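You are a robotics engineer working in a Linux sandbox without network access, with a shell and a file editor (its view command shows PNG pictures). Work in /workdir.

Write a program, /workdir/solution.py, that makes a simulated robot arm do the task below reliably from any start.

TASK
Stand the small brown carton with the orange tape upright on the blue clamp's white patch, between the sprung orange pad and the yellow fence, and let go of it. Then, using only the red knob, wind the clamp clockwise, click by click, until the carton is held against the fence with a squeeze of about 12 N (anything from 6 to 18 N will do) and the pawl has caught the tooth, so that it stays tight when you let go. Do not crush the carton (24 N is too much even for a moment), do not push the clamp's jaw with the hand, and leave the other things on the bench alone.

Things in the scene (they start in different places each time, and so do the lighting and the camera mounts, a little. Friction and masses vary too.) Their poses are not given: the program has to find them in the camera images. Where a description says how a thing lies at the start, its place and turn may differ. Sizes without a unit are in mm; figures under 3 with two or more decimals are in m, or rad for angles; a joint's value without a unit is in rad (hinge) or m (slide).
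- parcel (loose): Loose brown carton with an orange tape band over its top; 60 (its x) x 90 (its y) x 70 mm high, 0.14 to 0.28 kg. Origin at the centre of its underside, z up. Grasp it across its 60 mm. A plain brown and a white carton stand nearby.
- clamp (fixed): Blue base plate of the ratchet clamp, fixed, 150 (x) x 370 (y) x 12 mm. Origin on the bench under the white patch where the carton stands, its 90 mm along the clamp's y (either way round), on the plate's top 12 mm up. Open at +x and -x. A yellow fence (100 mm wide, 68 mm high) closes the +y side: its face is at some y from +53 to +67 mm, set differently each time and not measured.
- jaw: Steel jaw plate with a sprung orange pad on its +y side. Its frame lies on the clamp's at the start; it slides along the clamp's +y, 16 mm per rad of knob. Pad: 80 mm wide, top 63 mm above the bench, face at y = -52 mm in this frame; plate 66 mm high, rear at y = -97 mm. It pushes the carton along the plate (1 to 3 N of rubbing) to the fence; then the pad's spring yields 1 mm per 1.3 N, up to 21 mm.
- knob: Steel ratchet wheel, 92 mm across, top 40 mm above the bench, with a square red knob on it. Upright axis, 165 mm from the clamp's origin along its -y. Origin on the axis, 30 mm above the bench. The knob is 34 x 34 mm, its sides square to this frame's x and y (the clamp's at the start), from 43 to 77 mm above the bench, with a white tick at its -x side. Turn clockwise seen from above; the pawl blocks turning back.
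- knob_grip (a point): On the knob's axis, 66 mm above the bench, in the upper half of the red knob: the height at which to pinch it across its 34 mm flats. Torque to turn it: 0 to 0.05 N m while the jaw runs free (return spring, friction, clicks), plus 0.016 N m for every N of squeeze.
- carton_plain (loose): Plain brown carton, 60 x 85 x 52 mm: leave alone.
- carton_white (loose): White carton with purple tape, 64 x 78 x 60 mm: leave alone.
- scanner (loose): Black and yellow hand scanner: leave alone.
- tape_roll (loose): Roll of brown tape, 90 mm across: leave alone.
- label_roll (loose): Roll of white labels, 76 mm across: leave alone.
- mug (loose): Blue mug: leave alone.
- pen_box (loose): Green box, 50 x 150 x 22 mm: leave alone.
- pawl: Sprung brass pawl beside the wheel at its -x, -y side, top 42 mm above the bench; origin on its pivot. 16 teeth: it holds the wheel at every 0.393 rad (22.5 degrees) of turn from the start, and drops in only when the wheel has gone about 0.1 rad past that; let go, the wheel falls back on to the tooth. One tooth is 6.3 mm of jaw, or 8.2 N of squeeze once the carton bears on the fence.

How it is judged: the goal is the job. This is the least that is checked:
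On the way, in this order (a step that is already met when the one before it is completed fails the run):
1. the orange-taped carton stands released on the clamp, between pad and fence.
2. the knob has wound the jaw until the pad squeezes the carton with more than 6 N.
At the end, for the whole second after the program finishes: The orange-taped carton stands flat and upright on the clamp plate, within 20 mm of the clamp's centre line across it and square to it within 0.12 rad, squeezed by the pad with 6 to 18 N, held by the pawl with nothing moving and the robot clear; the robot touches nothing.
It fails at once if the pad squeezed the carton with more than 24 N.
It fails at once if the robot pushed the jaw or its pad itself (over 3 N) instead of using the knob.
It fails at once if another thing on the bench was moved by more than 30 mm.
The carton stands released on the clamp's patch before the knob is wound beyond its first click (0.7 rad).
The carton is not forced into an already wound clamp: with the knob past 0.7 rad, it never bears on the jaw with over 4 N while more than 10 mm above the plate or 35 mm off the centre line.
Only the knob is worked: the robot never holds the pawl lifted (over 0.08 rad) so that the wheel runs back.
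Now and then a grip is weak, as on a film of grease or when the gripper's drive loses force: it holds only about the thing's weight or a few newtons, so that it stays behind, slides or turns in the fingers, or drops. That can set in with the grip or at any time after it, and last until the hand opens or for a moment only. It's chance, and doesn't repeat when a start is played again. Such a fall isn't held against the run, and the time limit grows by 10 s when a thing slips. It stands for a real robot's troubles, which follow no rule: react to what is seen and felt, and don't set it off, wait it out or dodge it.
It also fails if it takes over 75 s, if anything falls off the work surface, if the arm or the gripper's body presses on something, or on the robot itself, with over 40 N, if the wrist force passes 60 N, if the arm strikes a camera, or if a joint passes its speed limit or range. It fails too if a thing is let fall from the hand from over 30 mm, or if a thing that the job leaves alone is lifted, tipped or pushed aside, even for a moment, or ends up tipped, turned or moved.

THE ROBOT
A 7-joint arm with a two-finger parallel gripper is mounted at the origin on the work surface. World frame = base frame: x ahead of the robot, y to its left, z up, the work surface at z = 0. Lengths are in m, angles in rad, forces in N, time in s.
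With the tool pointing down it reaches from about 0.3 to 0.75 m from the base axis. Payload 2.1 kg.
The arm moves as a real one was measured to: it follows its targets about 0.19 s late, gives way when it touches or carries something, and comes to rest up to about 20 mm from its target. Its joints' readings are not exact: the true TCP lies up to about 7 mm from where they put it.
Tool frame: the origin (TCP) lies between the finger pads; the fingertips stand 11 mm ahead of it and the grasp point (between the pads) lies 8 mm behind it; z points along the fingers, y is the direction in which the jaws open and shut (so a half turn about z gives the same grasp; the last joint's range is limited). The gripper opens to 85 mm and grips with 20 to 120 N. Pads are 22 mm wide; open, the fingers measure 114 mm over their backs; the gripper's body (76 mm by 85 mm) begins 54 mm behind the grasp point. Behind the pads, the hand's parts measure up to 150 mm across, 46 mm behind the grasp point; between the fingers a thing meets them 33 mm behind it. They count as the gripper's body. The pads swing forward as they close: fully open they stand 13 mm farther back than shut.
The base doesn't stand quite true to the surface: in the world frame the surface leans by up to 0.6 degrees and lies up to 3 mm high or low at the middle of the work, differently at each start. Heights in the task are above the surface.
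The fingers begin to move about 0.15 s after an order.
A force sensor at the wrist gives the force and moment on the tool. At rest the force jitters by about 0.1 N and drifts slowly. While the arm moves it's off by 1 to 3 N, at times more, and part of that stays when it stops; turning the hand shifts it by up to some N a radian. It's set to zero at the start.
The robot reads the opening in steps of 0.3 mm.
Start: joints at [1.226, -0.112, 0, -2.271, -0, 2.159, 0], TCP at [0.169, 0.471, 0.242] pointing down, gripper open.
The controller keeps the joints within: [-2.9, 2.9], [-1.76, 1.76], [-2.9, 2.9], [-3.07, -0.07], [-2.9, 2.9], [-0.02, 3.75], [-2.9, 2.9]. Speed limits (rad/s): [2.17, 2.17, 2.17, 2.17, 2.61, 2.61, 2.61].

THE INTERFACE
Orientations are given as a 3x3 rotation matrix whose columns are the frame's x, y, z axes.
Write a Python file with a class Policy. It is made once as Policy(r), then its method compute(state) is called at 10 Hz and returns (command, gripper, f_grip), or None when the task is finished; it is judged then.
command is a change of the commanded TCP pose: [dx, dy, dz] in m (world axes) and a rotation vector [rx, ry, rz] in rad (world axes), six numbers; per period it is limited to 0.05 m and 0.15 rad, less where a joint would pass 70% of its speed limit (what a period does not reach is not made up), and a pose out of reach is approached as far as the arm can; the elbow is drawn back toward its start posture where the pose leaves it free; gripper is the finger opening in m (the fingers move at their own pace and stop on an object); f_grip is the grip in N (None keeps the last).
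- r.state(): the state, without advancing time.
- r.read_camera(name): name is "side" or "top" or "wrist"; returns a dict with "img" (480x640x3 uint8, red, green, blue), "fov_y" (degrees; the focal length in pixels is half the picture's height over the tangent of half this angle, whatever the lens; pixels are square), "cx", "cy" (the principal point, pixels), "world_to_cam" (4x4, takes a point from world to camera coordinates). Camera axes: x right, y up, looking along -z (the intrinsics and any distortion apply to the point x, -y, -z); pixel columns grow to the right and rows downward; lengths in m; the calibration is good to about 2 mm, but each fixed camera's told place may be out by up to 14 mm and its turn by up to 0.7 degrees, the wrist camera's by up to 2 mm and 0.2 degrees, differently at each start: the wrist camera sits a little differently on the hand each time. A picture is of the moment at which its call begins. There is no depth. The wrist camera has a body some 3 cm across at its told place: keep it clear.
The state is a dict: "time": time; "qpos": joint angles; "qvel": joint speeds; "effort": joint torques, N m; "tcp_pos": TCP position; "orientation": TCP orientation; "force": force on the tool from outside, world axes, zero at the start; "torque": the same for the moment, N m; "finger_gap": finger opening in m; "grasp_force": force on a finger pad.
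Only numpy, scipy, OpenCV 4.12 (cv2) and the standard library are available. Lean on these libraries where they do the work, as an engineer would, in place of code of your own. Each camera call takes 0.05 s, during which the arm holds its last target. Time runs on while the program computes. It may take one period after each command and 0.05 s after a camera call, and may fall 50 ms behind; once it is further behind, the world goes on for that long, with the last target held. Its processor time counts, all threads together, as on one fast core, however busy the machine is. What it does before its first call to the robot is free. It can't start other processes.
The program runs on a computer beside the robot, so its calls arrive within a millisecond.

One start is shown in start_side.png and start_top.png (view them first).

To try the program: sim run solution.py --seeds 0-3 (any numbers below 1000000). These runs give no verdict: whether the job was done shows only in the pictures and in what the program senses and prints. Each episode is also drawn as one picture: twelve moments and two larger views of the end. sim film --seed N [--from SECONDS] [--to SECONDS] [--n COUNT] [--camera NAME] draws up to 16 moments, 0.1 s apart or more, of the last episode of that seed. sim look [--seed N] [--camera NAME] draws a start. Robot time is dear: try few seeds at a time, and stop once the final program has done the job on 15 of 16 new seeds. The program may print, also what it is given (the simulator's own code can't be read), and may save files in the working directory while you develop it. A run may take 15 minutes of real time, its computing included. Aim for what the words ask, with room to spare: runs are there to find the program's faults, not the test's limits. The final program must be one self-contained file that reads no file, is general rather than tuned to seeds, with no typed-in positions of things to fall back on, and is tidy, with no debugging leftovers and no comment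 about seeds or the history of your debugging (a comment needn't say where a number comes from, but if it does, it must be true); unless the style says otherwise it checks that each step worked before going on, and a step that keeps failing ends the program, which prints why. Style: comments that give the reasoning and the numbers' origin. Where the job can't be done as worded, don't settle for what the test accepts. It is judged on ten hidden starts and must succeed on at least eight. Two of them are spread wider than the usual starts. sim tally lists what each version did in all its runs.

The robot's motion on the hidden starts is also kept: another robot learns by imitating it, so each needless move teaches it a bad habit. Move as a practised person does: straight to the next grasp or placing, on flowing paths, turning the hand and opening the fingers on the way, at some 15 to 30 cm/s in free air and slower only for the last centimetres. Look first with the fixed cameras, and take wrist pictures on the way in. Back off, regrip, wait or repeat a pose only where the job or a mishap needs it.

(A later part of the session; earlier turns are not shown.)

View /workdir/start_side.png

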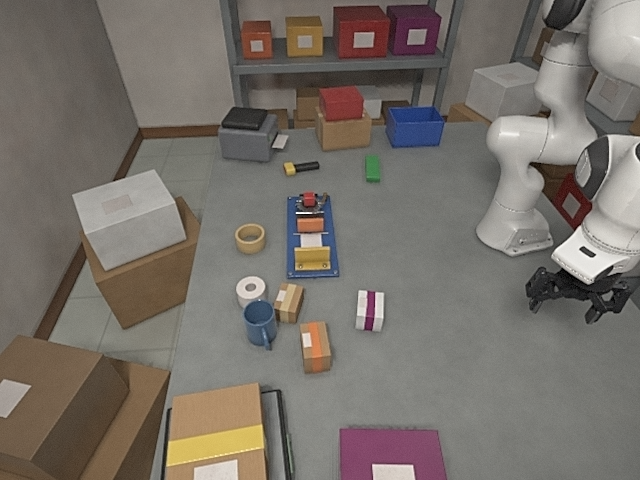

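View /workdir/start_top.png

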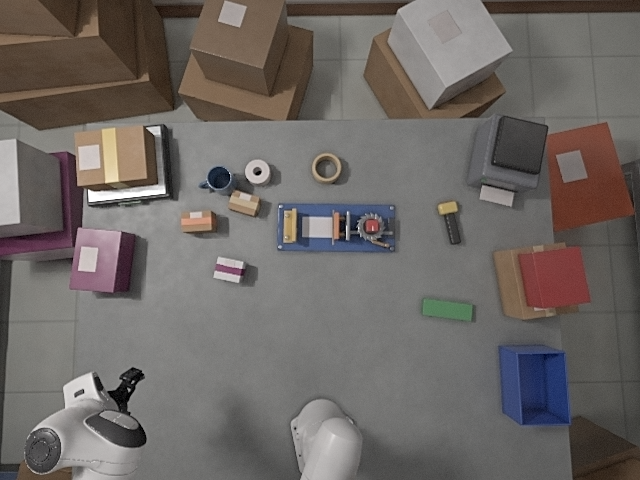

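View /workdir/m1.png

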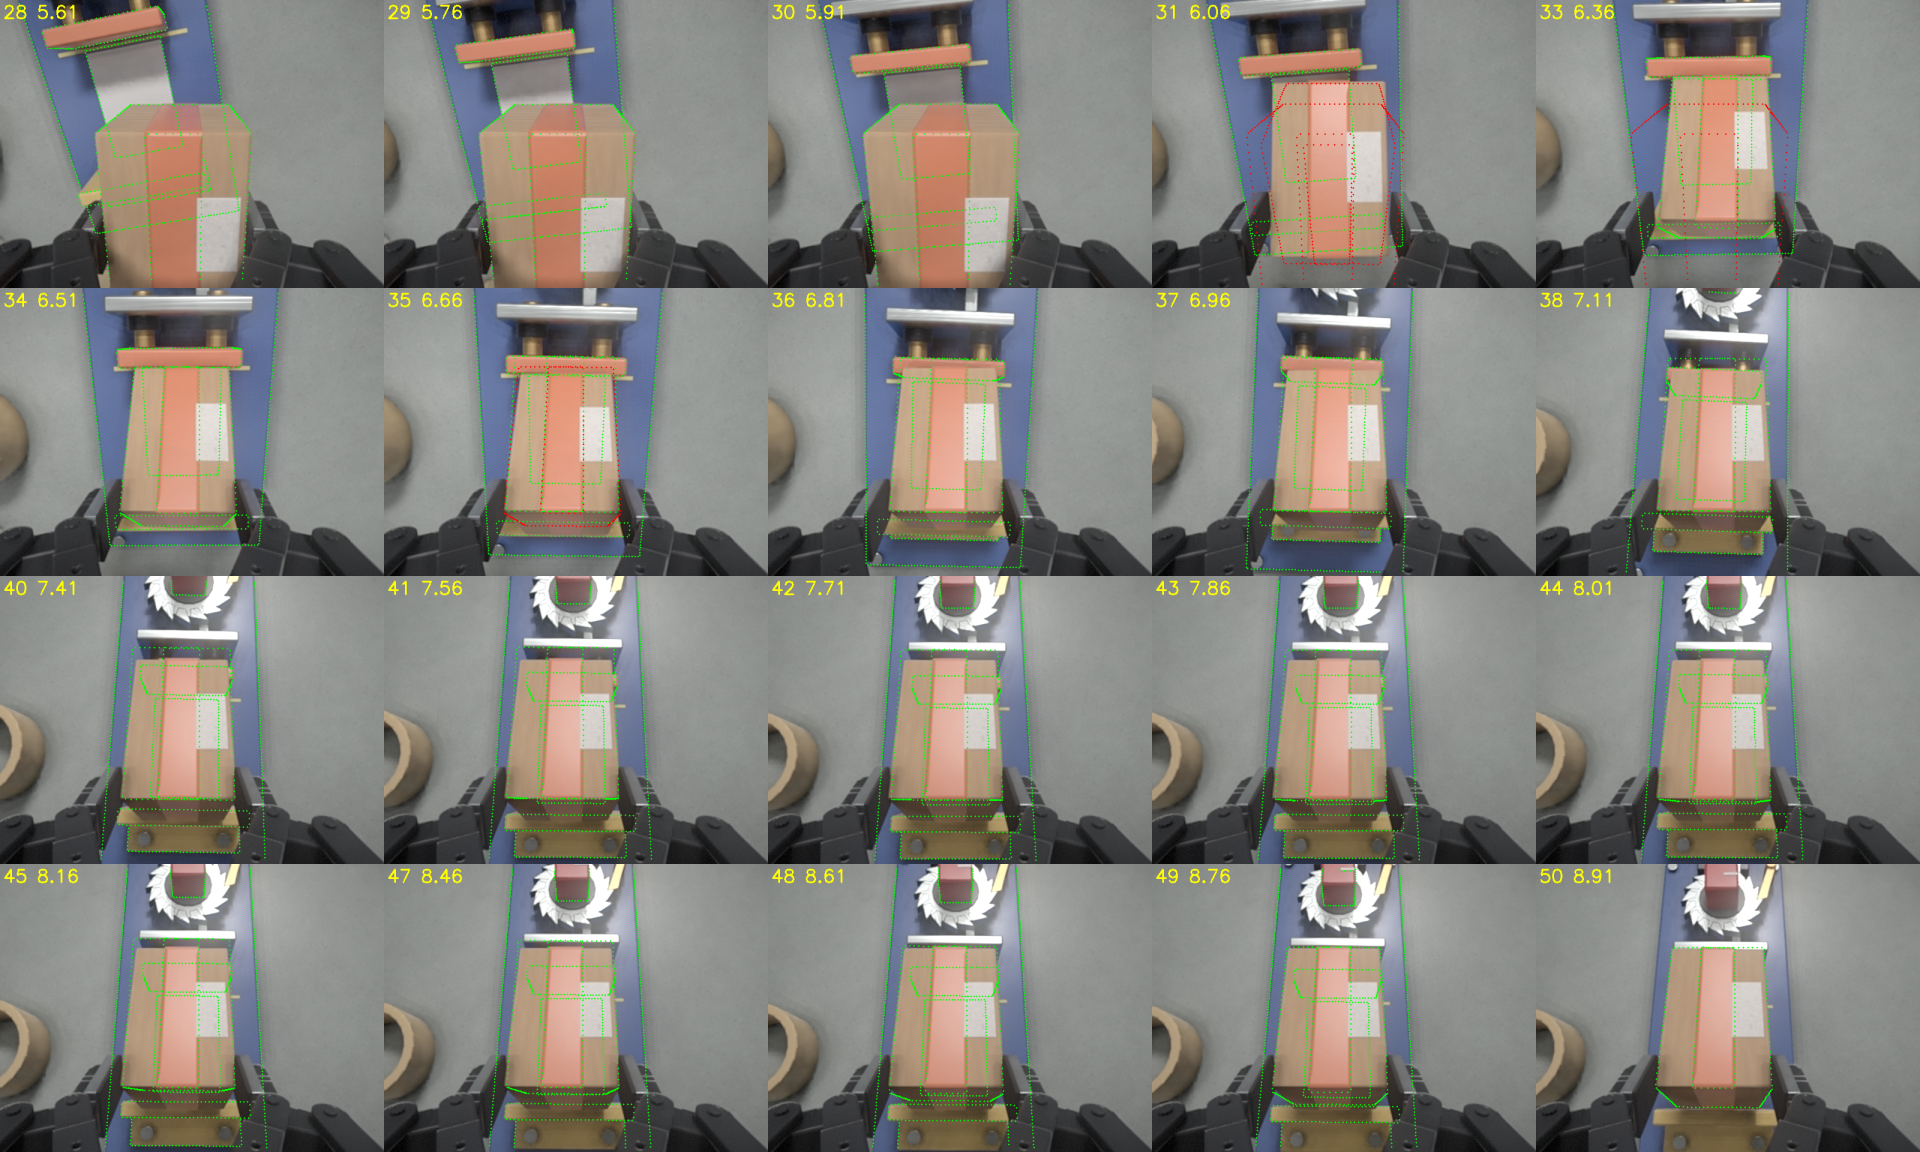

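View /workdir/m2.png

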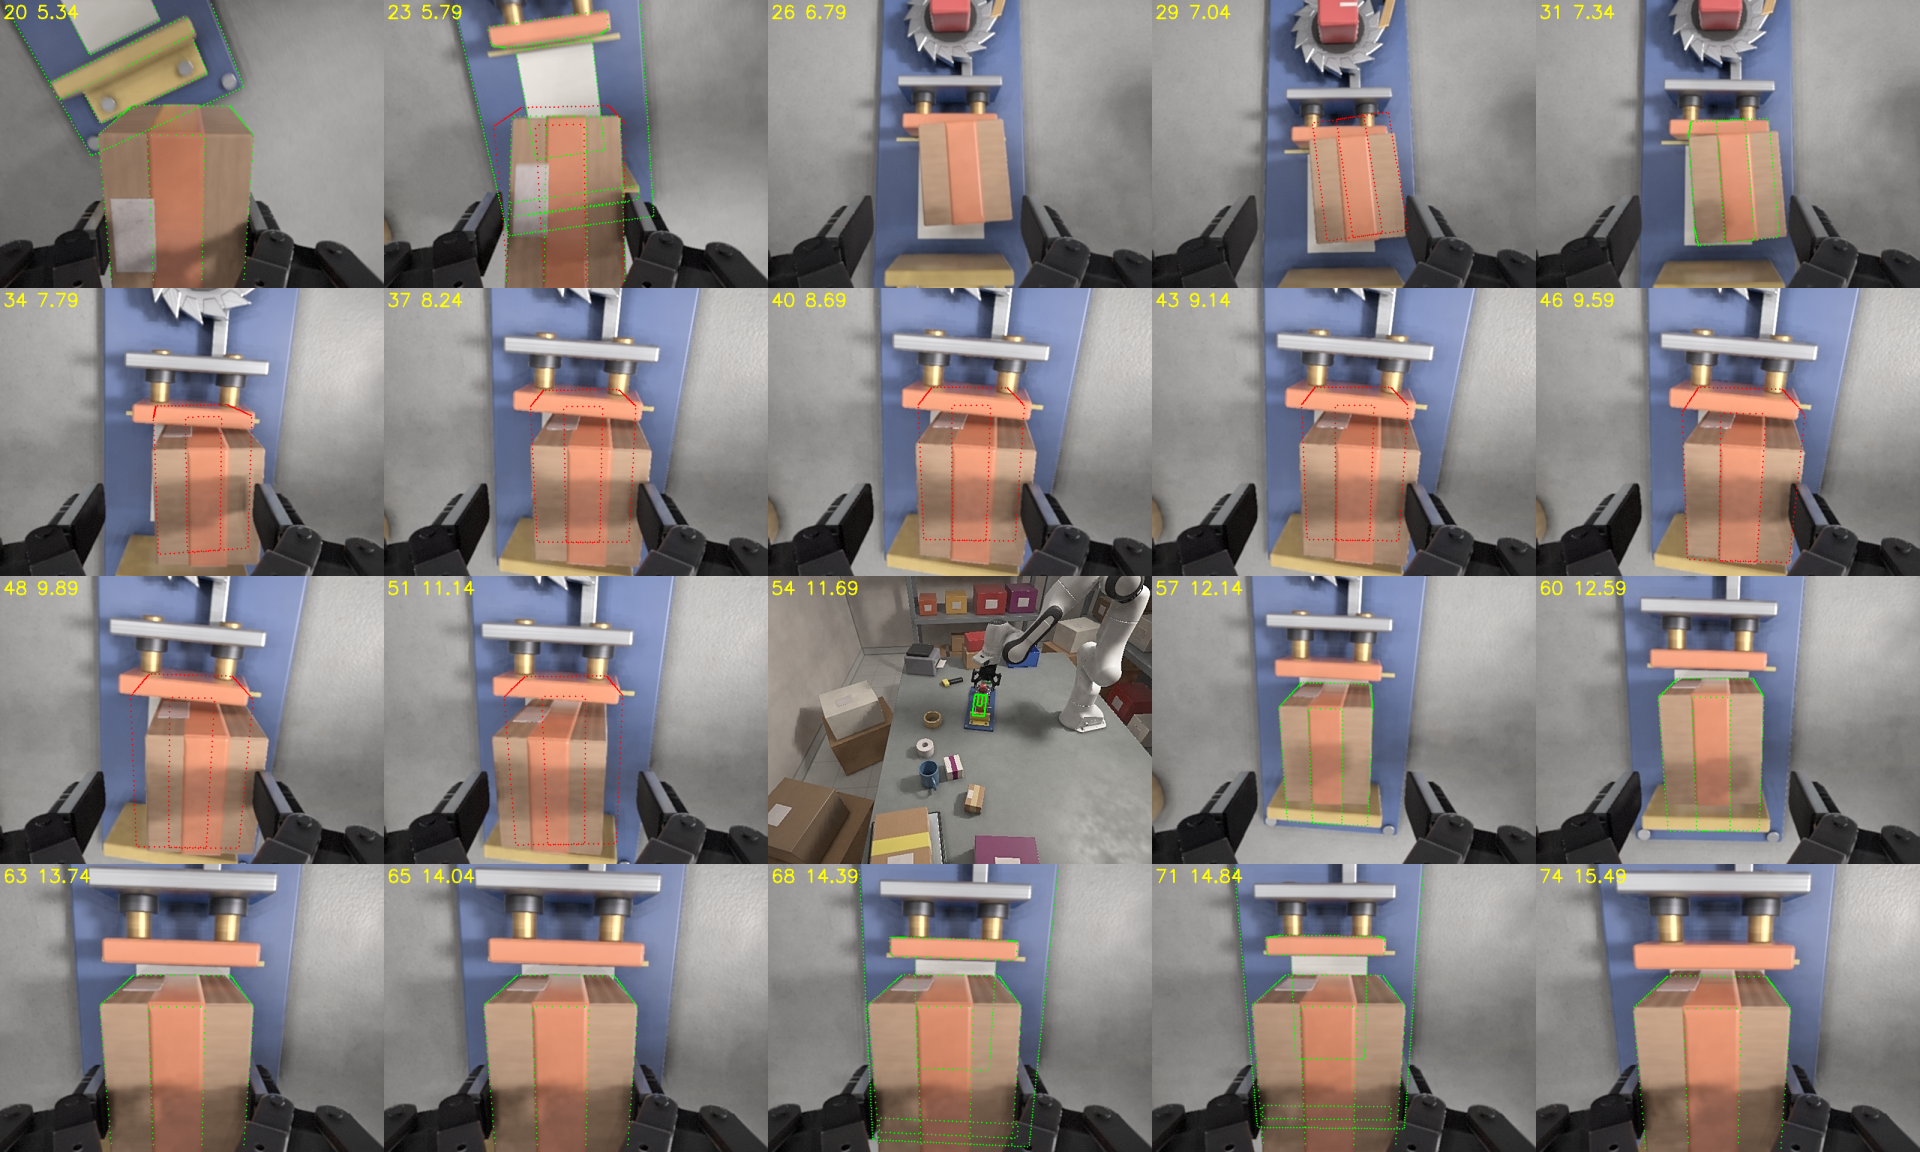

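```bash
cd /workdir && cat -n solution.py | sed -n 1,520p
```

```bash
cd /workdir && cat -n solution.py | sed -n 520,1000p
```

```bash
cd /workdir && cat rec.py inj.py show.py; sim tally; ls d | tail -5
```

```text
     1	"""Stand the orange-taped carton in the ratchet clamp and wind the clamp to about 12 N.
     2	
     3	The top camera finds the carton and the clamp to 2 or 3 cm. On the way in, box models of both are
     4	fitted to the edges in wrist pictures. These are placed by the same joint readings as the hand, so
     5	the readings' errors cancel as the hand gets close. The knob is wound in one grip to the tooth that
     6	gives nearest to 12 N, judged from the fence's place as seen and from the torque as felt.
     7	
     8	A pose is [x, y, z, yaw, lean about y, lean about x]. The hand's frame has z up, x across the
     9	fingers and y along the pads, so that it is parallel to the carton's, the clamp's or the knob's
    10	frame when it works on them. Units are m, rad, N and s, except that boxes are sized in mm.
    11	"""
    12	import copy
    13	import itertools
    14	
    15	import cv2
    16	import numpy as np
    17	from scipy.optimize import least_squares
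    18	from scipy.spatial.transform import Rotation
    19	
    20	cv2.setNumThreads(1)    # the time of all threads counts against the control period
    21	
    22	# From the task's description.
    23	CARTON_WIDTH, CARTON_LENGTH, CARTON_HEIGHT = 0.060, 0.090, 0.070
    24	PLATE_TOP, FENCE_TOP, KNOB_TOP = 0.012, 0.068, 0.077
    25	PAD_FACE, KNOB_Y, KNOB_WIDTH = -0.052, -0.165, 0.034
    26	FENCE_RANGE = (0.053, 0.067)
    27	TOOTH = 2 * np.pi / 16
    28	JAW_PER_RAD = 0.016                 # m per rad, and so also N m of torque per N of squeeze
    29	SQUEEZE_PER_RAD = 1300 * JAW_PER_RAD
    30	SQUEEZE = 12.0
    31	MOST_SQUEEZE = 21.5                 # 24 N crushes, and the hand takes a moment to stop
    32	MOST_TORQUE = 0.55                  # the torque at 24 N, the free torque and the reading's offset together
    33	WIDE_OPEN = 0.085
    34	FINGERTIP = 0.011                   # ahead of the TCP
    35	MUG_RADIUS, MUG_HEIGHT = 0.042, 0.095       # estimated from the fixed cameras' pictures
    36	
    37	# Grips. The carton is taken by its top 30 mm: it hangs below the pads, and the fingers hardly dip
    38	# between its lower neighbours. The gripper's least force is ample for its 2.8 N at most.
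    39	CARTON_GRIP_HEIGHT, CARTON_OPENING, CARTON_FORCE = 0.046, 0.076, 20.0
    40	# The grasp point, 8 mm above the TCP, goes 2 mm above the advised 66 mm, for room over the pawl.
    41	KNOB_GRIP_HEIGHT, KNOB_OPENING, KNOB_FORCE = 0.060, 0.062, 60.0
    42	PAST_TOOTH = 0.17                   # the pawl drops in about 0.1 rad past a tooth
    43	CARRY_HEIGHT = 0.095                # of the carton's underside: over the fence and the other cartons
    44	SPEED, TURN_RATE = 0.19, 0.75       # means over a stroke; the peaks are 1.57 times these
    45	TRIES = 4
    46	
    47	XY, Z, YAW, LEAN = [0, 1], [2], [3], [4, 5]
    48	LEVEL = XY + YAW + LEAN             # all but the height
    49	ALL = LEVEL + Z
    50	UP = np.eye(6)[2]
    51	FENCE, KNOB = 6, 7                  # the clamp's parameters after its pose
    52	HAND_IN_TOOL = np.array([[0.0, 1, 0], [1, 0, 0], [0, 0, -1]])
    53	
    54	# Colour contrasts as weights on (red, green, blue), all zero on grey.
    55	BLUE = (-1.0, 0.0, 1.0)
    56	WARM = (1.0, 0.0, -1.0)             # brown or yellow, and white against the blue plate
    57	ORANGE = (1.0, -1.6, 0.6)           # the tape against the brown card
    58	RED = (1.0, -1.0, 0.0)
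    59	NOT_RED = (-1.0, 1.0, 0.0)
    60	
    61	
    62	class Failure(Exception):
    63	    """The job cannot go on; the message says why."""
    64	
    65	
    66	class Mishap(Exception):
    67	    """A step went wrong in a way that another try may mend."""
    68	
    69	
    70	def frame(pose):
    71	    T = np.eye(4)
    72	    T[:3, :3] = Rotation.from_euler("zyx", pose[3:6]).as_matrix()
    73	    T[:3, 3] = pose[:3]
    74	    return T
    75	
    76	
    77	def pose_of(T, near_yaw=0.0):
    78	    pose = np.r_[T[:3, 3], Rotation.from_matrix(T[:3, :3]).as_euler("zyx")]
    79	    pose[3] = near_yaw + wrap(pose[3] - near_yaw)
    80	    return pose
    81	
    82	
    83	def offset(x=0.0, y=0.0, z=0.0, yaw=0.0):
    84	    c, s = np.cos(yaw), np.sin(yaw)
    85	    return np.array([[c, -s, 0, x], [s, c, 0, y], [0, 0, 1, z], [0, 0, 0, 1]])
    86	
    87	
    88	def apply(T, points):
    89	    return points @ T[:3, :3].T + T[:3, 3]
    90	
    91	
    92	def wrap(angle, period=2 * np.pi):
    93	    return (angle + period / 2) % period - period / 2
    94	
    95	
    96	# ---------------------------------------------------------------------------------------- models
    97	
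    98	class Box:
    99	    """A part of a model: its extent in mm in the frame T, and its colour (None: it only hides things)."""
   100	
   101	    def __init__(self, T, x, y, z, colour=None):
   102	        self.T, self.colour = T, colour
   103	        self.lo, self.hi = np.array([x, y, z]).T / 1000
   104	
   105	    def place(self, shares):
   106	        """World points from shares (0 to 1) of the box's extent."""
   107	        return apply(self.T, self.lo + shares * (self.hi - self.lo))
   108	
   109	    def outline(self, eye, step):
   110	        """Points, as shares, on the edges that bound the box as seen from eye, with the edges' directions."""
   111	        eye = apply(np.linalg.inv(self.T), eye)
   112	        faces_eye = (eye < self.lo, eye > self.hi)
   113	        points, directions = [np.empty((0, 3))], [np.empty((0, 3))]
   114	        for along, side_a, side_b in itertools.product(range(3), (0, 1), (0, 1)):
   115	            a, b = (along + 1) % 3, (along + 2) % 3
   116	            count = int((self.hi[along] - self.lo[along]) / step)
   117	            if faces_eye[side_a][a] == faces_eye[side_b][b] or count == 0:
   118	                continue
   119	            p = np.empty((count, 3))
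   120	            p[:, along], p[:, a], p[:, b] = (np.arange(count) + 0.5) / count, side_a, side_b
   121	            points.append(p)
   122	            directions.append(np.tile(np.eye(3)[along], (count, 1)))
   123	        return np.vstack(points), np.vstack(directions)
   124	
   125	    def hides(self, eye, points):
   126	        """Which sight lines from eye to the points pass through the box."""
   127	        inverse = np.linalg.inv(self.T)
   128	        eye = apply(inverse, eye)
   129	        ray = apply(inverse, points) - eye + 1e-12
   130	        a, b = (self.lo - eye) / ray, (self.hi - eye) / ray
   131	        enter, leave = np.minimum(a, b).max(axis=1), np.maximum(a, b).min(axis=1)
   132	        return (enter < leave) & (enter < 0.99) & (leave > 0)
   133	
   134	
   135	def carton_boxes(T):
   136	    """The carton, and the tape on its top (22 mm wide in wrist pictures)."""
   137	    return [Box(T, (-30, 30), (-45, 45), (0, 70), WARM),
   138	            Box(T, (-11, 11), (-45, 45), (70, 70.3), ORANGE)]
   139	
   140	
   141	def carton_model(pose):
   142	    return carton_boxes(frame(pose))
   143	
   144	
   145	def clamp_model(p):
   146	    """The clamp from its pose, fence place and knob angle.
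   147	
   148	    The sizes are as they appear in wrist pictures, fitted to many. The fence's face mirrors the blue
   149	    plate, so the fence is placed by its top and its foot. Their offsets from the fence's place were
   150	    fitted on clamps whose spring compression was measured after winding.
   151	    """
   152	    T = frame(p)
   153	    knob = T @ offset(y=KNOB_Y, yaw=-p[KNOB])
   154	    fence, jaw = 1000 * p[FENCE], 1000 * JAW_PER_RAD * p[KNOB]
   155	    pad = min(jaw - 52, fence - 90)
   156	    return [Box(T, (-75, 75), (-245.9, 127.1), (0, 12), BLUE),
   157	            Box(T, (-32.7, 32.7), (-49, 49.6), (12, 12.3), WARM),               # white patch
   158	            Box(T, (-55, 55), (-55, -47), (12, 13)),                            # painted line at its end
   159	            Box(T, (-50, 50), (fence + 3, fence + 14.6), (67.7, 68), WARM),     # the fence's top,
   160	            Box(T, (-50, 50), (fence + 2, fence + 14.6), (12, 67.5)),           # body
   161	            Box(T, (-50.6, 50.6), (fence + 13, fence + 43.1), (12, 18.5), WARM),    # and foot
   162	            Box(T, (-40, 40), (pad - 11.5, pad), (16.6, 63), RED),
   163	            Box(T, (-45, 45), (jaw - 97, jaw - 89), (12, 66)),
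   164	            Box(knob, (-16.5, 16.5), (-16.5, 16.5), (43, 77), RED),
   165	            Box(knob, (-16, -1), (-1.7, 1.7), (77, 77.3), NOT_RED)]             # white tick
   166	
   167	
   168	def clamp_uprights(p):
   169	    """The parts of the clamp that can hide some of the carton."""
   170	    return [box for box in clamp_model(p) if box.hi[2] - box.lo[2] > 0.03]
   171	
   172	
   173	def finger_boxes(hand, gap):
   174	    """The fingers and their linkage, a little oversize, for what they hide from the wrist camera."""
   175	    half = 500 * gap
   176	    return [box for side in (-1, 1) for box in (
   177	        Box(hand, sorted((side * (half + 1), side * (half + 22))), (-14, 14), (-12, 60)),
   178	        Box(hand, sorted((side * (half - 7), side * 80)), (-22, 22), (30, 90)))]
   179	
   180	
   181	# ---------------------------------------------------------------------------------------- vision
   182	
   183	class View:
   184	    """One picture, its projection, and the boxes (the robot's own parts) that screen some of it."""
   185	
   186	    def __init__(self, shot, screens=()):
   187	        self.image = cv2.GaussianBlur(shot["img"], (5, 5), 1.0)
   188	        self.focal = self.image.shape[0] / 2 / np.tan(np.radians(shot["fov_y"]) / 2)
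   189	        K = np.array([[self.focal, 0, shot["cx"]], [0, self.focal, shot["cy"]], [0, 0, 1]])
   190	        T = np.asarray(shot["world_to_cam"])
   191	        self.P = K @ np.diag([1, -1, -1]) @ T[:3]
   192	        self.eye = np.linalg.inv(T)[:3, 3]
   193	        self.screens = list(screens)
   194	
   195	    def behind(self, boxes):
   196	        """The same view, with these boxes in the way as well."""
   197	        view = copy.copy(self)
   198	        view.screens = self.screens + boxes
   199	        return view
   200	
   201	    def project(self, points):
   202	        h = apply(self.P, points)
   203	        return h[..., :2] / np.maximum(h[..., 2:], 1e-3)
   204	
   205	    def sample(self, pixels, colour):
   206	        values = cv2.remap(self.image, pixels.astype(np.float32), None, cv2.INTER_LINEAR,
   207	                           borderMode=cv2.BORDER_REPLICATE)
   208	        return values @ np.array(colour, np.float32)
   209	
   210	    def blobs(self, height, masks):
   211	        """Rectangles (centre, width, length, yaw) round coloured patches within the arm's reach.
   212	
   213	        The picture is laid on the level plane at this height, with the bench's grey as its white
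   214	        balance. masks(hue in degrees, saturation) gives the masks to take patches from.
   215	        """
   216	        cell, corner, cells = 0.002, np.array([0.15, -0.6]), (350, 600)
   217	        plane = np.array([[cell, 0, corner[0]], [0, cell, corner[1]], [0, 0, height], [0, 0, 1]])
   218	        plan = cv2.warpPerspective(self.image, self.P @ plane, cells, flags=cv2.INTER_LINEAR | cv2.WARP_INVERSE_MAP)
   219	        some = plan[::5, ::5].reshape(-1, 3).astype(np.float32)
   220	        some = some[np.ptp(some, axis=1) < 0.2 * some.max(axis=1)]
   221	        grey = np.median(some, axis=0) if len(some) else np.ones(3, np.float32)
   222	        hue, saturation, _ = cv2.split(cv2.cvtColor(plan / grey, cv2.COLOR_RGB2HSV))
   223	        for mask in masks(hue, saturation):
   224	            for contour in cv2.findContours(mask.astype(np.uint8), cv2.RETR_EXTERNAL, cv2.CHAIN_APPROX_SIMPLE)[0]:
   225	                centre, (width, length), degrees = cv2.minAreaRect(contour)
   226	                yaw = np.radians(degrees) + (np.pi / 2 if width > length else 0)
   227	                yield corner + cell * np.array(centre), cell * min(width, length), cell * max(width, length), yaw
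   228	
   229	    def trace(self, boxes, step):
   230	        """For each coloured box, its outline where that is in the picture and not hidden.
   231	
   232	        Yields the box's index, the points as shares of the box, their pixels, the outward normals
   233	        in the picture, and the pixels per metre at that distance.
   234	        """
   235	        height, width = self.image.shape[:2]
   236	        for index, box in enumerate(boxes):
   237	            if box.colour is None:
   238	                continue
   239	            shares, direction = box.outline(self.eye, step)
   240	            world = box.place(shares)
   241	            pixel = self.project(world)
   242	            seen = ((pixel > 6) & (pixel < (width - 7, height - 7))).all(axis=1)
   243	            for other in boxes + self.screens:
   244	                if other is not box and seen.any():
   245	                    seen &= ~other.hides(self.eye, world)
   246	            if not seen.any():
   247	                continue
   248	            shares, direction, world, pixel = shares[seen], direction[seen], world[seen], pixel[seen]
   249	            tangent = self.project(box.place(shares + 0.01 * direction)) - pixel
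   250	            normal = tangent[:, ::-1] * (1, -1) / (np.linalg.norm(tangent, axis=1, keepdims=True) + 1e-9)
   251	            normal *= np.sign(((pixel - self.project(box.place(0.5))) * normal).sum(axis=1, keepdims=True))
   252	            yield index, shares, pixel, normal, self.focal / np.linalg.norm(world - self.eye, axis=1).mean()
   253	
   254	    def match(self, boxes, radius=0.0, step=0.007):
   255	        """The level shift within radius that best puts each colour inside its outline and not outside.
   256	
   257	        Returns the shift and its score, which is 1 for a clear contrast all round.
   258	        """
   259	        ticks = 0.004 * np.arange(-round(radius / 0.004), round(radius / 0.004) + 1)
   260	        shifts = np.array(list(itertools.product(ticks, ticks, [0.0])))
   261	        score, count = np.zeros(len(shifts)), 0
   262	        for index, shares, _, normal, scale in self.trace(boxes, step):
   263	            box = boxes[index]
   264	            h = apply(self.P, box.place(shares)) + (shifts @ self.P[:, :3].T)[:, None]
   265	            pixel, across = h[..., :2] / h[..., 2:], max(2.0, 0.003 * scale) * normal
   266	            contrast = self.sample(pixel - across, box.colour) - self.sample(pixel + across, box.colour)
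   267	            score += np.tanh(contrast / 20).sum(axis=1)
   268	            count += len(shares)
   269	        return shifts[score.argmax()], score.max() / max(count, 30)
   270	
   271	    def find_edges(self, boxes, step, reach):
   272	        """Search across each box's expected outline, reach to either side, for where its colour ends.
   273	
   274	        Returns (box index, shares, pixels found, normals) per box, and the number of outline
   275	        points that should have been in sight.
   276	        """
   277	        found, expected = [], 0
   278	        for index, shares, pixel, normal, scale in self.trace(boxes, step):
   279	            expected += len(shares)
   280	            span = int(reach * scale) + 3
   281	            offsets = np.arange(-span - 2, span + 3)
   282	            profile = self.sample(pixel[:, None] + offsets[:, None] * normal[:, None], boxes[index].colour)
   283	            fall = np.maximum(profile[:, :-4] - profile[:, 4:], 0)
   284	            offsets = offsets[2:-2]
   285	            peak = (fall * np.exp(-0.5 * (offsets / span) ** 2)).argmax(axis=1)
   286	            strength = fall[np.arange(len(peak)), peak]
   287	            # The centroid of the peak's upper half gives the edge to a fraction of a pixel.
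   288	            weight = np.maximum(fall - strength[:, None] / 2, 0) * (abs(offsets - offsets[peak, None]) <= 4)
   289	            good = (strength > 6) & (abs(offsets[peak]) < span)
   290	            shift = weight[good] @ offsets / weight[good].sum(axis=1)
   291	            found.append((index, shares[good], pixel[good] + shift[:, None] * normal[good], normal[good]))
   292	        return found, expected
   293	
   294	
   295	class Estimate:
   296	    """A model's parameters and their covariance, refined picture by picture (an iterated Kalman update)."""
   297	
   298	    STEP = 0.005        # between outline points
   299	    NOISE = 2.5         # pixels; well over one point's scatter, as neighbouring points err together
   300	
   301	    def __init__(self, model, value, sigma):
   302	        self.model = model
   303	        self.value = np.array(value, float)
   304	        self.covariance = np.diag(np.square(sigma))
   305	        self.fits = 0
   306	
   307	    @property
   308	    def frame(self):
   309	        return frame(self.value)
   310	
   311	    @property
   312	    def boxes(self):
   313	        return self.model(self.value)
   314	
   315	    def loosen(self, sigma):
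   316	        """Allow the first parameters to have changed by about this much."""
   317	        first = np.arange(len(sigma))
   318	        self.covariance[first, first] += np.square(sigma)
   319	
   320	    def update(self, view, search=0.0, least=30):
   321	        """Fit the outline to the picture in ever narrower searches. False, and no change, if it does not match."""
   322	        root = np.linalg.cholesky(self.covariance)
   323	        unit = np.eye(len(self.value))
   324	        z = np.zeros(len(self.value))       # the change from the prior, in its standard deviations
   325	        if search:
   326	            z = np.linalg.solve(root, np.r_[view.match(self.boxes, search)[0], z[3:]])
   327	        for reach in (0.006, 0.002):
   328	            edges, expected = view.find_edges(self.model(self.value + root @ z), self.STEP, reach)
   329	            if sum(len(edge[1]) for edge in edges) < least:
   330	                return False
   331	
   332	            def misses(z):
   333	                boxes = self.model(self.value + root @ z)
   334	                return np.concatenate([((view.project(boxes[i].place(shares)) - pixel) * normal).sum(axis=1)
   335	                                       for i, shares, pixel, normal in edges])
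   336	
   337	            # Linearised once per search, which keeps the fit well inside a control period.
   338	            start, miss = z, misses(z)
   339	            slope = np.column_stack([(misses(z + 0.01 * e) - miss) / 0.01 for e in unit])
   340	            stray = 1000 * reach            # pixels; points much further off than this lose their pull
   341	
   342	            def residual(z):
   343	                r = miss + slope @ (z - start)
   344	                return np.r_[r / np.hypot(1, r / stray) / self.NOISE, z]
   345	
   346	            def jacobian(z):
   347	                r = miss + slope @ (z - start)
   348	                return np.vstack([slope / np.hypot(1, r / stray)[:, None] ** 3 / self.NOISE, unit])
   349	
   350	            z = least_squares(residual, z, jacobian, method="lm", max_nfev=15).x
   351	        matched = (abs(miss + slope @ (z - start)) < 2.5).sum()
   352	        if matched < max(least, 0.5 * expected):
   353	            return False
   354	        J = jacobian(z)
   355	        self.value = self.value + root @ z
   356	        self.covariance = root @ np.linalg.inv(J.T @ J) @ root.T
   357	        self.fits += 1
   358	        return True
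   359	
   360	
   361	def best_pose(view, model, guesses, least_score):
   362	    """The guess that matches the picture best, shifted to its best place; None if none is good enough."""
   363	    best = None
   364	    for guess in guesses:
   365	        shift, score = view.match(model(guess), 0.012)
   366	        if score > least_score:
   367	            best, least_score = np.r_[guess[:3] + shift, guess[3:]], score
   368	    return best
   369	
   370	
   371	def find_clamp(view):
   372	    """The clamp's parameters, from a blue patch of about its plate's size tried both ways round."""
   373	    def masks(hue, saturation):
   374	        return [cv2.morphologyEx(((hue > 200) & (hue < 250) & (saturation > least)).astype(np.uint8),
   375	                                 cv2.MORPH_CLOSE, np.ones((5, 5))) for least in (0.12, 0.2, 0.3)]
   376	
   377	    guesses = [np.r_[apply(offset(*centre, 0, turn), np.array([0, 0.06, 0])), wrap(turn), 0, 0,
   378	                     np.mean(FENCE_RANGE), 0]       # the origin is 60 mm from the plate's middle
   379	               for centre, width, length, yaw in view.blobs(PLATE_TOP, masks)
   380	               if 0.12 < width < 0.19 and 0.3 < length < 0.42 for turn in (yaw, yaw + np.pi)]
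   381	    return best_pose(view, clamp_model, guesses, 0.3)
   382	
   383	
   384	def find_carton(view, clamp):
   385	    """The carton's pose, from an orange patch of about its tape's size on the bench or the clamp's plate."""
   386	    def masks(hue, saturation):     # the tape's hue is 14 to 21 degrees, the card's 26 to 32
   387	        return [(hue > 6) & (hue < most) & (saturation > 0.22) for most in (19, 22, 25)]
   388	
   389	    guesses = []
   390	    for centre, width, length, yaw in view.blobs(CARTON_HEIGHT, masks):
   391	        if 0.01 < width < 0.05 and 0.06 < length < 0.15:
   392	            x, y, _ = apply(np.linalg.inv(frame(clamp)), np.r_[centre, 0])
   393	            on_plate = abs(x) < 0.075 and -0.25 < y < 0.13
   394	            if not (on_plate and y < PAD_FACE + 0.02):      # that would be the orange pad
   395	                guesses += [np.r_[centre, clamp[2] + PLATE_TOP * on_plate, wrap(yaw + turn, np.pi), 0, 0]
   396	                            for turn in (-0.1, 0, 0.1)]
   397	    return best_pose(view.behind(clamp_uprights(clamp)), carton_model, guesses, 0.35)
   398	
   399	
   400	def find_mugs(view):
   401	    """The centres of blue patches of the mug's size. The mug is the one neighbour taller than the carton."""
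   402	    def masks(hue, saturation):     # the opening takes the handle off
   403	        blue = ((hue > 190) & (hue < 230) & (saturation > 0.15)).astype(np.uint8)
   404	        return [cv2.morphologyEx(cv2.morphologyEx(blue, cv2.MORPH_CLOSE, np.ones((5, 5))), cv2.MORPH_OPEN,
   405	                                 cv2.getStructuringElement(cv2.MORPH_ELLIPSE, (19, 19)))]
   406	
   407	    return [centre for centre, width, length, _ in view.blobs(MUG_HEIGHT / 2, masks) if width > 0.06 and length < 0.14]
   408	
   409	
   410	# ---------------------------------------------------------------------------------------- motion
   411	
   412	class Arm:
   413	    """Moves the hand along a sum of smooth strokes, which may overlap to round corners or amend a goal.
   414	
   415	    Friction and load leave the arm short of its target. What a model of its lag does not explain
   416	    is taken as such an error and added to the command as a trim, except on axes held by a contact.
   417	    """
   418	
   419	    DELAY, LAG = 0.14, 0.105        # dead time and time constant, fitted to moves in free air
   420	    MOST_TRIM = np.array([0.03, 0.03, 0.03, 0.2, 0.08, 0.08])
   421	
   422	    def __init__(self, state):
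   423	        self.pose = np.zeros(6)
   424	        self.sense(state)
   425	        self.start, self.goal, self.sent = self.pose.copy(), self.pose.copy(), self.pose.copy()
   426	        self.strokes = []           # (start time, duration, change)
   427	        self.orders = []            # (time, change sent)
   428	        self.trim = np.zeros(6)
   429	        self.trimmed = ALL
   430	
   431	    def sense(self, state):
   432	        self.time = state["time"]
   433	        self.frame = np.eye(4)
   434	        self.frame[:3, :3] = np.asarray(state["orientation"]) @ HAND_IN_TOOL
   435	        self.frame[:3, 3] = state["tcp_pos"]
   436	        self.pose = pose_of(self.frame, self.pose[3])
   437	
   438	    def move(self, axes, goal, duration, delay=0.0):
   439	        """Add a stroke that takes these axes to the goal pose's values."""
   440	        change = np.zeros(6)
   441	        change[axes] = goal[axes] - self.goal[axes]
   442	        self.goal += change
   443	        self.strokes.append((self.time + delay, duration, change))
   444	
   445	    def move_axis(self, axis, value, duration, delay=0.0):
   446	        self.move(axis, np.full(6, value), duration, delay)
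   447	
   448	    def travel_time(self, goal):
   449	        return max(0.5, np.linalg.norm(goal[XY] - self.goal[XY]) / SPEED, abs(goal[3] - self.goal[3]) / TURN_RATE)
   450	
   451	    def reference(self, time):
   452	        return self.start + sum(change * (1 - np.cos(np.pi * np.clip((time - begin) / duration, 0, 1))) / 2
   453	                                for begin, duration, change in self.strokes)
   454	
   455	    def halt(self):
   456	        """Drop what is left of the strokes."""
   457	        self.start = self.reference(self.time)
   458	        self.goal, self.strokes = self.start.copy(), []
   459	
   460	    def command(self):
   461	        """The change of the controller's target for this period."""
   462	        while self.strokes and self.strokes[0][0] + self.strokes[0][1] < self.time - 0.3:
   463	            self.start = self.start + self.strokes.pop(0)[2]
   464	        pending = sum(change * np.exp(-max(self.time - time - self.DELAY, 0) / self.LAG)
   465	                      for time, change in self.orders[-12:])
   466	        error = self.sent - pending - self.pose
   467	        # At speed the error is mostly the lag model's own, which must not be carried into the stop.
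   468	        velocity = (self.reference(self.time) - self.reference(self.time - 0.3))[:3] / 0.3
   469	        speed = np.full(6, np.linalg.norm(velocity[XY]))
   470	        speed[Z] = np.linalg.norm(velocity)
   471	        gain = 0.7 / (1 + (speed / 0.03) ** 2)
   472	        self.trim[self.trimmed] += (gain * (error - self.trim))[self.trimmed]
   473	        self.trim = np.clip(self.trim, -self.MOST_TRIM, self.MOST_TRIM)
   474	        change = self.reference(self.time + 0.1) + self.trim - self.sent
   475	        # Kept inside the controller's limits per period, so that self.sent stays its true target.
   476	        change[:3] /= max(1, np.linalg.norm(change[:3]) / 0.049)
   477	        change[3:] /= max(1, np.linalg.norm(change[3:]) / 0.145)
   478	        turn = frame(self.sent + change)[:3, :3] @ frame(self.sent)[:3, :3].T
   479	        self.sent = self.sent + change
   480	        self.orders.append((self.time, change))
   481	        return np.r_[change[:3], Rotation.from_matrix(turn).as_rotvec()]
   482	
   483	
   484	# ------------------------------------------------------------------------------------------ task
   485	
   486	class Policy:
   487	    """The job is written as generators: each yield lets one control period pass."""
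   488	
   489	    # How far a fixed thing may seem to move between wrist pictures, as the joint readings' errors change.
   490	    DRIFT = (0.002, 0.002, 0.0015, 0.006, 0.002, 0.002)
   491	
   492	    def __init__(self, r):
   493	        self.robot = r
   494	        self.arm = Arm(r.state())
   495	        self.home = self.arm.pose.copy()
   496	        self.opening, self.grip_force = WIDE_OPEN, CARTON_FORCE
   497	        self.held = None            # the carton's estimate in the hand's frame, while it is held
   498	        self.grip_centre = 0.0      # where the wrist camera sees the middle between the fingers, across them
   499	        self.tooth = None           # the tooth to wind to
   500	        self.knob_angle = 0.0       # as the hand last had it
   501	        self.readings = []          # (angle, torque) while winding
   502	        self.picture_time = 0.0
   503	        self.steps = self.job()
   504	
   505	    def compute(self, state):
   506	        self.sense(state)
   507	        try:
   508	            next(self.steps)
   509	        except StopIteration:
   510	            return None
   511	        except Failure as why:
   512	            print(f"Stopped at {self.arm.time:.1f} s: {why}")
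   513	            return None
   514	        return self.arm.command(), self.opening, self.grip_force
   515	
   516	    def sense(self, state):
   517	        self.arm.sense(state)
   518	        self.gap, self.pad_force = state["finger_gap"], state["grasp_force"]
   519	        self.force, self.twist = np.asarray(state["force"]), state["torque"] @ self.arm.frame[:3, 2]
   520
```

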